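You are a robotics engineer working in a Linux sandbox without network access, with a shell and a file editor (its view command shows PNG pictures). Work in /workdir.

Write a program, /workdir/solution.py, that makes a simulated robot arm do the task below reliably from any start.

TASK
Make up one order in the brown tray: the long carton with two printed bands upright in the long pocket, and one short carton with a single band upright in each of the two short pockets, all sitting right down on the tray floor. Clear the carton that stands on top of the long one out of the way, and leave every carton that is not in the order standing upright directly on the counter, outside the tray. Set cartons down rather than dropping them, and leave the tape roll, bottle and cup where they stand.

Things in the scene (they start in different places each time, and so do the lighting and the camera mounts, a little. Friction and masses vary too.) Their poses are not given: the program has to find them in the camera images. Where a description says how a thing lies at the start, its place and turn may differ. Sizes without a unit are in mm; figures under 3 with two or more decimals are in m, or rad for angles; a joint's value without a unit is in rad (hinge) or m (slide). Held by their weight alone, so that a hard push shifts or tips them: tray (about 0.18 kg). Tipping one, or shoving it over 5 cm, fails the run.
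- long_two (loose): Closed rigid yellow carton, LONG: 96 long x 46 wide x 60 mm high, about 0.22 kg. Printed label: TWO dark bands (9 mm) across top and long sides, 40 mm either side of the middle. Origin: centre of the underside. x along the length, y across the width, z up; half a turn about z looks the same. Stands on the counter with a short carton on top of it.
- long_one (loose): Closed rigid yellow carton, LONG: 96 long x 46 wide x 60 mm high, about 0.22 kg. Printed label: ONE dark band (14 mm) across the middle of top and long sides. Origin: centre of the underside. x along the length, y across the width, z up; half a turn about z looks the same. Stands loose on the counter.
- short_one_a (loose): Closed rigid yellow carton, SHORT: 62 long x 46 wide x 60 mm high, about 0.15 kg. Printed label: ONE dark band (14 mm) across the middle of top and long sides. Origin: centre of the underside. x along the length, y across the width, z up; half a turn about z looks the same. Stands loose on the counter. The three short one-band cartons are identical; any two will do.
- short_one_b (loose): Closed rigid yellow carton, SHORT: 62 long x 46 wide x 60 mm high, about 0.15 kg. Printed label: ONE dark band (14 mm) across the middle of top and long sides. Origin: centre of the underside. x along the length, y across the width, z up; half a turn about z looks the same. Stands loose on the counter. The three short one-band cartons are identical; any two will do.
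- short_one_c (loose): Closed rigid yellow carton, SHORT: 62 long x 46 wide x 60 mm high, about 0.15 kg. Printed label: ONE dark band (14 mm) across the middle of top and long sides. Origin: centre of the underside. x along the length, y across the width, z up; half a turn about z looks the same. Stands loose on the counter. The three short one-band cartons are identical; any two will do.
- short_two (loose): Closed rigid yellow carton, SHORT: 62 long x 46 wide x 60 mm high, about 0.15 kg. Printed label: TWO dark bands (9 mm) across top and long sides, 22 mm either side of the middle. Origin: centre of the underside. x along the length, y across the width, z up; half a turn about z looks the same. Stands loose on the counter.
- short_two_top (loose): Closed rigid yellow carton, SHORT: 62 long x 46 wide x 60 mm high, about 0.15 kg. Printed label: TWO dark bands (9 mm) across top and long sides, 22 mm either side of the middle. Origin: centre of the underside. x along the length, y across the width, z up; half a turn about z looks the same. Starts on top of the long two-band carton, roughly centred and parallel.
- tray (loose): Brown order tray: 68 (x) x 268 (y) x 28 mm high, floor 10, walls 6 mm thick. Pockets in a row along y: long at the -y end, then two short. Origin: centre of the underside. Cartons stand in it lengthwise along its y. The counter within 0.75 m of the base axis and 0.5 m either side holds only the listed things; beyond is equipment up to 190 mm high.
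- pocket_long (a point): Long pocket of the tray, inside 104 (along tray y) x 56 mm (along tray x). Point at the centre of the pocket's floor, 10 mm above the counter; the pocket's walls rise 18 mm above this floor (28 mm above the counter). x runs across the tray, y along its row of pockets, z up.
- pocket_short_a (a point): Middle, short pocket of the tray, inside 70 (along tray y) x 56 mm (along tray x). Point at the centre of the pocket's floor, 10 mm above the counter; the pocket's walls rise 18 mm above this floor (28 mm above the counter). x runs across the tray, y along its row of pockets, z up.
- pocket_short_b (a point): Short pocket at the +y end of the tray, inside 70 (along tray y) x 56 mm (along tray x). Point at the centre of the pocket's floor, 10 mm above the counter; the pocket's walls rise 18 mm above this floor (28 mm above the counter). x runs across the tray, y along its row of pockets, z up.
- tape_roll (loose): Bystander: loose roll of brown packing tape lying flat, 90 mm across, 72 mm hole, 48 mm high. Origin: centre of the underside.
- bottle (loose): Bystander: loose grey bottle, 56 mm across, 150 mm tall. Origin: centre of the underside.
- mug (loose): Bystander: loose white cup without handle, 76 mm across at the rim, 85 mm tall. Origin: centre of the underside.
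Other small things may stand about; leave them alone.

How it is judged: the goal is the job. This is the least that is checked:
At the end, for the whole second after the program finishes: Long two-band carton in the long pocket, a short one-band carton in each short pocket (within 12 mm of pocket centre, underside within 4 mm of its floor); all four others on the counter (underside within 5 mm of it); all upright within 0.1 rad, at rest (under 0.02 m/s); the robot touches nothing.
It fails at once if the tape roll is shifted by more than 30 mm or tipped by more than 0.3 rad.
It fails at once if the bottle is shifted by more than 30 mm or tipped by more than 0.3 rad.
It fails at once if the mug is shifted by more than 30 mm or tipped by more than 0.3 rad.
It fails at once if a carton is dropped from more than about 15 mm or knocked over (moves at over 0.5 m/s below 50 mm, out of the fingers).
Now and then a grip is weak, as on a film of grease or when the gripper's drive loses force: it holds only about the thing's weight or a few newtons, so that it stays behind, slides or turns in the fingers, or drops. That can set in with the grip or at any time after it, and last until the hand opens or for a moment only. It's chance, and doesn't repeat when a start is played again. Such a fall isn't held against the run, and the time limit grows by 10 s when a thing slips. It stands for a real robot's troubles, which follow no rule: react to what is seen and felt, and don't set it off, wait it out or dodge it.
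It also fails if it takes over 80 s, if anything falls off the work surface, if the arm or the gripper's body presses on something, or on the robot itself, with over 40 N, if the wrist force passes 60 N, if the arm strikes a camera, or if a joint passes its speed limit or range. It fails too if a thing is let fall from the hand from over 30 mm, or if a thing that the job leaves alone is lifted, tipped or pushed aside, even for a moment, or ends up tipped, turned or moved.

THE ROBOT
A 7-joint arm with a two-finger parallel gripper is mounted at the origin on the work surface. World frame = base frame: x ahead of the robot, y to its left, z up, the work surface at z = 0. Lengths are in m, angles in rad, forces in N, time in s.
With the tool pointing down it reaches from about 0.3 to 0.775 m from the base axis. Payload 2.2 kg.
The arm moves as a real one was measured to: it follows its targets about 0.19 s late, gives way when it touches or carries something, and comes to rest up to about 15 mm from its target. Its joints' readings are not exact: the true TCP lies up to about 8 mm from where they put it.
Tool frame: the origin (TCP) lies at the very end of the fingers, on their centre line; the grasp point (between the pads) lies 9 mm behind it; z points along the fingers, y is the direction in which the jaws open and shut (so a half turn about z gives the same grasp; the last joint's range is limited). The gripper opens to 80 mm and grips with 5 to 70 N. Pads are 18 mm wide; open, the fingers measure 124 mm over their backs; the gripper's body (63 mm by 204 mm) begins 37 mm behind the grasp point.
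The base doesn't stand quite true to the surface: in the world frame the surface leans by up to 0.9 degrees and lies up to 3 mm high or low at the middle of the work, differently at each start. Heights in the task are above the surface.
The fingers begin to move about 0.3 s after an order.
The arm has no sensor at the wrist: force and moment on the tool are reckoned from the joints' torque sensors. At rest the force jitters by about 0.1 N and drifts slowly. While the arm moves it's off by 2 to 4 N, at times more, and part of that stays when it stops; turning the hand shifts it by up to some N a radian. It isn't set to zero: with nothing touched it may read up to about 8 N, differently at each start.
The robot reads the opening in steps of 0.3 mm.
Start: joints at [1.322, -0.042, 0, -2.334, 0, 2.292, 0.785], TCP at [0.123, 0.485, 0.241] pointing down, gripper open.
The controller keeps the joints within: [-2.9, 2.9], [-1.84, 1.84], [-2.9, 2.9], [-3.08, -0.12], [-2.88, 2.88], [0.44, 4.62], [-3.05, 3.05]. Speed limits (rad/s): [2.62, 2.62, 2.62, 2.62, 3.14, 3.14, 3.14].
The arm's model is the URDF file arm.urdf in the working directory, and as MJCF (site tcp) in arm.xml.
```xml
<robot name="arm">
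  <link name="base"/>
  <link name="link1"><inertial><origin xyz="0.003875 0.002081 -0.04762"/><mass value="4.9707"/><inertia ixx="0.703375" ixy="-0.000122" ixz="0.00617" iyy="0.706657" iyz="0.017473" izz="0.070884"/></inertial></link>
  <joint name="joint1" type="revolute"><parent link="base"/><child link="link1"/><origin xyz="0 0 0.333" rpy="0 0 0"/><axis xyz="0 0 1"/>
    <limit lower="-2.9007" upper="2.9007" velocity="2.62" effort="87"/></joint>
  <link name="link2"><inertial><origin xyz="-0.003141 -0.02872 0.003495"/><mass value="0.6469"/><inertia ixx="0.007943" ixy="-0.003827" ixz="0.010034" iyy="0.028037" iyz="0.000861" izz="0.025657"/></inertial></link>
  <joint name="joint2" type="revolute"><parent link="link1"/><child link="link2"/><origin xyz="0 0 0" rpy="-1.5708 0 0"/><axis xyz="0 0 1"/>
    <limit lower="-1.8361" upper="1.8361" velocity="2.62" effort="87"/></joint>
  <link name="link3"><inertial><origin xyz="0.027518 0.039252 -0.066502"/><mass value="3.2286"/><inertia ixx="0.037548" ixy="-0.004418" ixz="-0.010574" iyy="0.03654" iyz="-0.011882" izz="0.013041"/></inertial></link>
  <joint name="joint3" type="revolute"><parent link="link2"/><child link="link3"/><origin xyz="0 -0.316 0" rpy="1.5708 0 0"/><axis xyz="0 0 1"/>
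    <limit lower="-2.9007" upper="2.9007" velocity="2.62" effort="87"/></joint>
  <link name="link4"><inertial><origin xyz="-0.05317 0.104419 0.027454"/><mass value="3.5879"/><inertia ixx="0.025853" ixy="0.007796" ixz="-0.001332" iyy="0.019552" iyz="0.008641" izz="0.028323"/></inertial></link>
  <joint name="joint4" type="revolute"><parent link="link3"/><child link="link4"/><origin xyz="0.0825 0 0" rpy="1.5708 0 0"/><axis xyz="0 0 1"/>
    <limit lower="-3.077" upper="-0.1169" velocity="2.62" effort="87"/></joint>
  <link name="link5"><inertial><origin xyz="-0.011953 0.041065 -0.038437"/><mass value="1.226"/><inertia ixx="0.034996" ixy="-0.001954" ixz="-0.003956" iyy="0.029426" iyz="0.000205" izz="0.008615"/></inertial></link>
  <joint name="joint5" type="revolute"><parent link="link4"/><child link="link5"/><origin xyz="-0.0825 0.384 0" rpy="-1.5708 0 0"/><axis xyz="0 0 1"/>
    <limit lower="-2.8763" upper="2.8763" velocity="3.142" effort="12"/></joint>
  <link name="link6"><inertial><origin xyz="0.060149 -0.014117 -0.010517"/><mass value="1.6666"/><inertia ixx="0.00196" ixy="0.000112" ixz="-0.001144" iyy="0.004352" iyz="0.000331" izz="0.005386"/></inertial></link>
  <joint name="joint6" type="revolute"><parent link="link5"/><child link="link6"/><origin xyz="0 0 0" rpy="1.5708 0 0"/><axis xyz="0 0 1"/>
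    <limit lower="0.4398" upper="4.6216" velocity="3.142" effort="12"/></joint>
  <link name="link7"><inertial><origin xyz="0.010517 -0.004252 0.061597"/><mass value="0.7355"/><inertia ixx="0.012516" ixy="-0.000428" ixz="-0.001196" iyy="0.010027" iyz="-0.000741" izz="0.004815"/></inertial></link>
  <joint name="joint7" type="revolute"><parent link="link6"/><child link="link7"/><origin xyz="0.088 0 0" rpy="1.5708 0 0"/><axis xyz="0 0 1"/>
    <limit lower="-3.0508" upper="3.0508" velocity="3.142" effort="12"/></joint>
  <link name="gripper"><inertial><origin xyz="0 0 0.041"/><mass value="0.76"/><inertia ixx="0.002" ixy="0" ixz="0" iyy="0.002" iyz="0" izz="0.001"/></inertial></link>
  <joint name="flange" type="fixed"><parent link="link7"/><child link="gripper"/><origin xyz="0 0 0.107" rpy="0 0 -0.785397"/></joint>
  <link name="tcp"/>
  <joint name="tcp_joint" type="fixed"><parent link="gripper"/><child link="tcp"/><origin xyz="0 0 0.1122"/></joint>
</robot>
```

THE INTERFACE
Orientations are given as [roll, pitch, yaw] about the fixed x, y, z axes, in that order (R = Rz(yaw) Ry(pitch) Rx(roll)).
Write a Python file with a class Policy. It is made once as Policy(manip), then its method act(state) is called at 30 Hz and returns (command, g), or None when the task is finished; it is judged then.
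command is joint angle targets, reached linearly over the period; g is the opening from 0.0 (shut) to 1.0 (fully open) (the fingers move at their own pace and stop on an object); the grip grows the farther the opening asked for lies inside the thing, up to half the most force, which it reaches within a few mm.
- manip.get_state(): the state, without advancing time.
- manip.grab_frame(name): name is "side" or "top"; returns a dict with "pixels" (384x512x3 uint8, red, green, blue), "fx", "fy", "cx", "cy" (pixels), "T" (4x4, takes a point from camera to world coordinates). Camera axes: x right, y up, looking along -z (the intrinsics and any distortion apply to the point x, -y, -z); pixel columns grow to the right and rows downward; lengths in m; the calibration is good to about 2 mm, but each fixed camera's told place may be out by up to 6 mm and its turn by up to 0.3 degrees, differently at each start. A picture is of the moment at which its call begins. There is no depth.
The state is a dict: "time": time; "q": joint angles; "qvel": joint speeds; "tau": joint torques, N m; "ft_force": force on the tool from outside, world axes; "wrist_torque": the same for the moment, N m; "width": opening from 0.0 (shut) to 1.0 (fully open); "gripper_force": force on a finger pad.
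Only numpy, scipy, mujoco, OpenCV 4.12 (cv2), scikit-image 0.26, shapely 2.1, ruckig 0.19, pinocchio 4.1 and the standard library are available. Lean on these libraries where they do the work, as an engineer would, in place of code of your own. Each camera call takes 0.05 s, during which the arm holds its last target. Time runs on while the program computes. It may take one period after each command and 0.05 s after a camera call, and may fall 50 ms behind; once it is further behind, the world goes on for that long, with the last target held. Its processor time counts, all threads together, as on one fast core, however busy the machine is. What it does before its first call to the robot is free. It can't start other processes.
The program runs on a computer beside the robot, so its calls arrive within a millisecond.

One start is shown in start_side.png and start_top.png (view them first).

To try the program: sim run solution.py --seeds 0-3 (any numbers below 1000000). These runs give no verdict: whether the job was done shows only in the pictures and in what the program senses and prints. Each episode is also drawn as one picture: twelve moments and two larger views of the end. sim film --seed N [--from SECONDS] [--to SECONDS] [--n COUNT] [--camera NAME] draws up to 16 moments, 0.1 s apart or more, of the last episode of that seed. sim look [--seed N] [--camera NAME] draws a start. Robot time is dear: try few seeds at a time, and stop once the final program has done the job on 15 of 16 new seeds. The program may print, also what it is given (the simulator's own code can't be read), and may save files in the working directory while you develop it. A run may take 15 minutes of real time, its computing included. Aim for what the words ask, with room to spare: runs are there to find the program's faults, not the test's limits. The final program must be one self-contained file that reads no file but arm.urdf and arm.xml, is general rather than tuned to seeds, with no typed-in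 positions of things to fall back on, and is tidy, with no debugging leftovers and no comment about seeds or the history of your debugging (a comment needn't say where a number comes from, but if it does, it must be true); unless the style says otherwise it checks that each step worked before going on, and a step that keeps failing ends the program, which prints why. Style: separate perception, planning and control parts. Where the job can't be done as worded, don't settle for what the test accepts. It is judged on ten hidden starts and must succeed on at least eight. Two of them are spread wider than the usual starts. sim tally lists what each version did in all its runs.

View /workdir/start_side.png

View /workdir/start_top.png

```bash
cd /workdir; ls -la; cat arm.xml; sim --help; nproc; python -V
```

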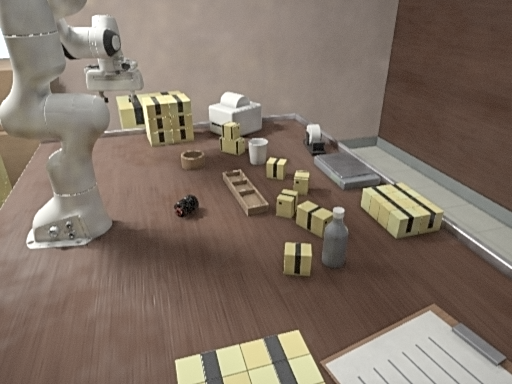

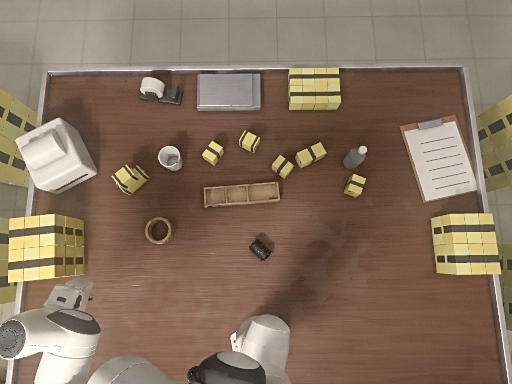

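```text
total 552
drwxr-xr-x  3 agent agent   4096 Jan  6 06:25 .
drwxr-xr-x 23 root  root    4096 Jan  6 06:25 ..
-rw-r--r--  1 agent agent   3568 Jan  1  1970 arm.urdf
-rw-r--r--  1 agent agent   2539 Jan  1  1970 arm.xml
drwxr-xr-x  2 agent agent   4096 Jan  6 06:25 pics
-rw-r--r--  1 agent agent 277411 Jan  1  1970 start_side.png
-rw-r--r--  1 agent agent 264434 Jan  1  1970 start_top.png
<mujoco model="arm">
  <compiler angle="radian" eulerseq="XYZ"/>
  <worldbody>
    <body name="link1" pos="0 0 0.333" euler="0 0 0">
      <joint name="joint1" axis="0 0 1" range="-2.9007 2.9007" armature="0.254"/>
      <inertial pos="0.003875 0.002081 -0.04762" mass="4.9707" fullinertia="0.703375 0.706657 0.070884 -0.000122 0.00617 0.017473"/>
      <body name="link2" pos="0 0 0" euler="-1.5708 0 0">
        <joint name="joint2" axis="0 0 1" range="-1.8361 1.8361" armature="0.169"/>
        <inertial pos="-0.003141 -0.02872 0.003495" mass="0.6469" fullinertia="0.007943 0.028037 0.025657 -0.003827 0.010034 0.000861"/>
        <body name="link3" pos="0 -0.316 0" euler="1.5708 0 0">
          <joint name="joint3" axis="0 0 1" range="-2.9007 2.9007" armature="0.118"/>
          <inertial pos="0.027518 0.039252 -0.066502" mass="3.2286" fullinertia="0.037548 0.03654 0.013041 -0.004418 -0.010574 -0.011882"/>
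          <body name="link4" pos="0.0825 0 0" euler="1.5708 0 0">
            <joint name="joint4" axis="0 0 1" range="-3.077 -0.1169" armature="0.106"/>
            <inertial pos="-0.05317 0.104419 0.027454" mass="3.5879" fullinertia="0.025853 0.019552 0.028323 0.007796 -0.001332 0.008641"/>
            <body name="link5" pos="-0.0825 0.384 0" euler="-1.5708 0 0">
              <joint name="joint5" axis="0 0 1" range="-2.8763 2.8763" armature="0.0643"/>
              <inertial pos="-0.011953 0.041065 -0.038437" mass="1.226" fullinertia="0.034996 0.029426 0.008615 -0.001954 -0.003956 0.000205"/>
              <body name="link6" pos="0 0 0" euler="1.5708 0 0">
                <joint name="joint6" axis="0 0 1" range="0.4398 4.6216" armature="0.0464"/>
                <inertial pos="0.060149 -0.014117 -0.010517" mass="1.6666" fullinertia="0.00196 0.004352 0.005386 0.000112 -0.001144 0.000331"/>
                <body name="link7" pos="0.088 0 0" euler="1.5708 0 0">
                  <joint name="joint7" axis="0 0 1" range="-3.0508 3.0508" armature="0.0324"/>
                  <inertial pos="0.010517 -0.004252 0.061597" mass="0.7355" fullinertia="0.012516 0.010027 0.004815 -0.000428 -0.001196 -0.000741"/>
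                  <body name="gripper" pos="0 0 0.107" euler="0 0 -0.785397">
                    <inertial pos="0 0 0.041" mass="0.76" diaginertia="0.002 0.002 0.001"/>
                    <site name="tcp" pos="0 0 0.1122"/>
                  </body>
                </body>
              </body>
            </body>
          </body>
        </body>
      </body>
    </body>
  </worldbody>
</mujoco>usage: sim [-h] {run,look,film,tally} ...

positional arguments:
  {run,look,film,tally}

options:
  -h, --help            show this help message and exit
4
Python 3.13.15
```

```bash
cd /workdir; for c in run look film tally; do sim $c --help; done; ls pics; sim tally; python -c "
import cv2
for n in ['side','top']:
    im=cv2.imread(f'start_{n}.png'); print(im.shape)
im=cv2.imread('start_top.png')[110:280,90:390]; cv2.imwrite('/tmp/a.png',cv2.resize(im,None,fx=5,fy=5,interpolation=cv2.INTER_CUBIC))
im=cv2.imread('start_side.png')[100:290,150:380]; cv2.imwrite('/tmp/b.png',cv2.resize(im,None,fx=5,fy=5,interpolation=cv2.INTER_CUBIC))
"; pip list 2>/dev/null
```

View /tmp/a.png

View /tmp/b.png

```text
usage: sim run [-h] [--seeds SEEDS] [--film] program

positional arguments:
  program

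options:
  -h, --help     show this help message and exit
  --seeds SEEDS
  --film
usage: sim look [-h] [--seed SEED] [--camera CAMERA]

options:
  -h, --help       show this help message and exit
  --seed SEED
  --camera CAMERA
usage: sim film [-h] [--seed SEED] [--from START] [--to STOP] [--n N]
                [--camera CAMERA]

options:
  -h, --help       show this help message and exit
  --seed SEED
  --from START
  --to STOP
  --n N
  --camera CAMERA
usage: sim tally [-h] [program]

positional arguments:
  program

options:
  -h, --help  show this help message and exit
no runs yet
(384, 512, 3)
(384, 512, 3)
```

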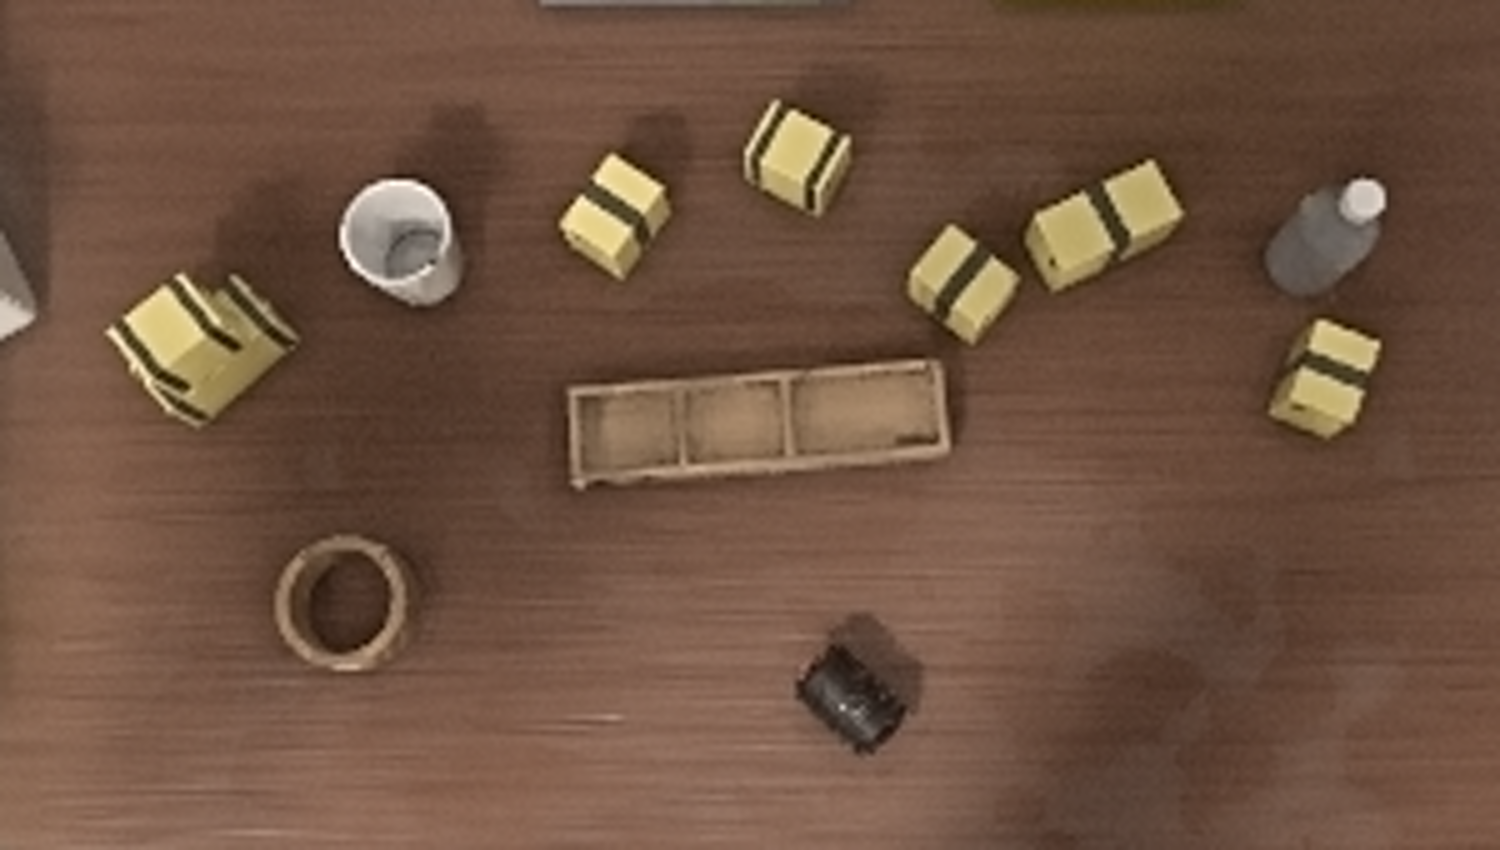

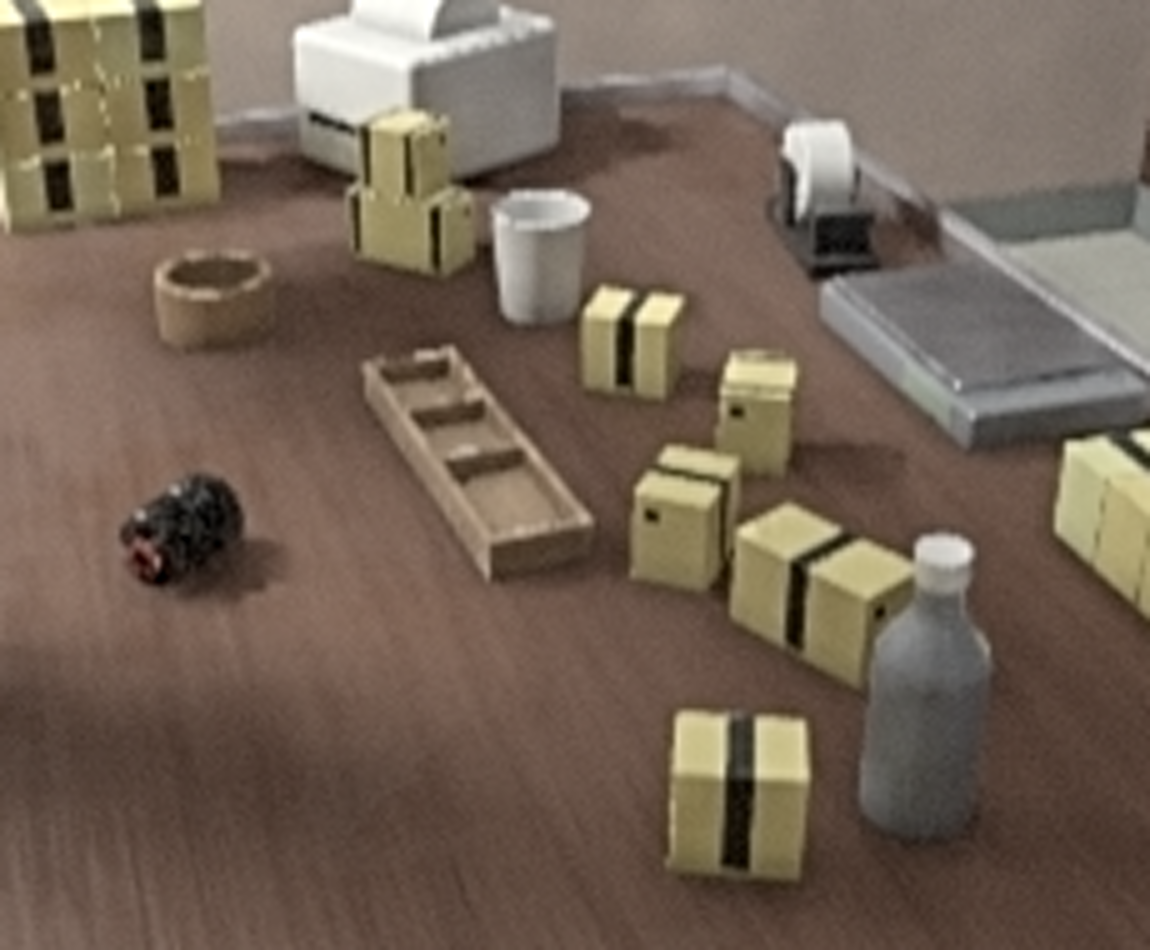

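```bash
cd /workdir; mkdir -p dev data; for s in 0 1 2 3 4 5 6 7 8 9 10 11; do sim look --seed $s --camera top; done; ls pics
cat > dev/grab.py <<'E'
import numpy as np, pickle, time, os
class Policy:
    def __init__(s, m):
        s.m=m
        st=m.get_state()
        fr={n:[m.grab_frame(n) for _ in range(3)] for n in ('top','side')}
        print(st)
        for n in fr: print({k:v for k,v in fr[n][0].items() if k!='pixels'})
        pickle.dump((st,fr),open('data/start_%d.pkl'%int(time.time()*1000),'wb'))
    def act(s,st): return None
E
time sim run dev/grab.py --seeds 0-1; ls data pics
```

```text
picture: /workdir/pics/look_1.png
picture: /workdir/pics/look_2.png
picture: /workdir/pics/look_3.png
picture: /workdir/pics/look_4.png
picture: /workdir/pics/look_5.png
picture: /workdir/pics/look_6.png
picture: /workdir/pics/look_7.png
picture: /workdir/pics/look_8.png
picture: /workdir/pics/look_9.png
picture: /workdir/pics/look_10.png
picture: /workdir/pics/look_11.png
picture: /workdir/pics/look_12.png
look_1.png
look_10.png
look_11.png
look_12.png
look_2.png
look_3.png
look_4.png
look_5.png
look_6.png
look_7.png
look_8.png
look_9.png
seed 0: ran (1.6 s)
  peaks (forces smoothed over 0.04 s; joint_speed as a share of its limit): {'wrist_N': 0.02, 'joint_speed': 0.0}
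  printed:
    {'time': 0.0, 'q': array([ 1.32189830e+00, -4.18382686e-02,  1.03570931e-04, -2.33628658e+00,
           -1.84442585e-06,  2.29242020e+00,  7.85403360e-01]), 'qvel': array([-1.12418300e-03, -3.24922550e-04, -7.87495948e-04,  2.22902268e-04,
            7.50622277e-04,  1.57823542e-03,  7.10432158e-05]), 'tau': array([  0.60666802, -28.39829899,   0.61482614,  21.28158901,
             0.67473103,   1.99857508,  -0.06288976]), 'ft_force': array([ 1.75128871,  2.12155807, -3.47422722]), 'wrist_torque': array([ 0.28048648, -0.45092246, -0.13509659]), 'gripper_force': 0.0, 'width': 1.0000496894409936}
    {'fx': 340.83348162001505, 'fy': 340.83348162001505, 'cx': 251.5270400620882, 'cy': 190.53686694588575, 'T': array([[-0.02344652,  0.97350337, -0.22746747,  0.24420133],
           [-0.99966872, -0.02524645, -0.00500623, -0.02006479],
           [-0.01061633,  0.22727474,  0.97377281,  1.21407836],
           [ 0.        ,  0.        ,  0.        ,  1.        ]])}
    {'fx': 369.5784909866221, 'fy': 369.5784909866221, 'cx': 251.50964734257946, 'cy': 188.0259509368639, 'T': array([[ 0.954459  ,  0.1198752 , -0.27319949,  0.20267881],
           [-0.29829319,  0.40002916, -0.86660132, -1.00255973],
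           [ 0.00540376,  0.90862897,  0.41756939,  0.54446003],
           [ 0.        ,  0.        ,  0.        ,  1.        ]])}
seed 1: ran (1.6 s)
  peaks (forces smoothed over 0.04 s; joint_speed as a share of its limit): {'wrist_N': 0.03, 'joint_speed': 0.0}
  printed:
    {'time': 0.0, 'q': array([ 1.32190020e+00, -4.18192186e-02,  1.00292471e-04, -2.33627627e+00,
           -1.16245304e-06,  2.29242638e+00,  7.85399079e-01]), 'qvel': array([-0.00098814, -0.0001627 ,  0.00115981,  0.00064041,  0.00059329,
            0.0008474 ,  0.0006029 ]), 'tau': array([  0.09244831, -27.23632283,   0.12797409,  22.49564076,
             0.44624695,   2.91807493,  -0.05408438]), 'ft_force': array([-0.02786665, -2.90979683, -0.91981546]), 'wrist_torque': array([-0.14072282,  0.0339971 , -0.12131862]), 'gripper_force': 0.0, 'width': 1.0000496894409936}
    {'fx': 340.83348162001505, 'fy': 340.83348162001505, 'cx': 251.5270400620882, 'cy': 190.53686694588575, 'T': array([[-3.78937875e-02,  9.74114673e-01, -2.22855702e-01,
             2.41715635e-01],
           [-9.99244178e-01, -3.88725060e-02, -5.07880137e-06,
             1.65902586e-03],
           [-8.66790693e-03,  2.22687070e-01,  9.74851443e-01,
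             1.23573376e+00],
           [ 0.00000000e+00,  0.00000000e+00,  0.00000000e+00,
             1.00000000e+00]])}
    {'fx': 369.5784909866221, 'fy': 369.5784909866221, 'cx': 251.50964734257946, 'cy': 188.0259509368639, 'T': array([[ 0.94929958,  0.16927626, -0.26490727,  0.20914616],
           [-0.31223354,  0.40953952, -0.85719752, -0.98318483],
           [-0.03661319,  0.89645018,  0.44162942,  0.56884647],
           [ 0.        ,  0.        ,  0.        ,  1.        ]])}
2 run
data:
start_1799216842561.pkl

pics:
look_1.png
look_10.png
look_11.png
look_12.png
look_2.png
look_3.png
look_4.png
look_5.png
look_6.png
look_7.png
look_8.png
look_9.png

real	0m9.260s
user	0m0.082s
sys	0m0.035s
```

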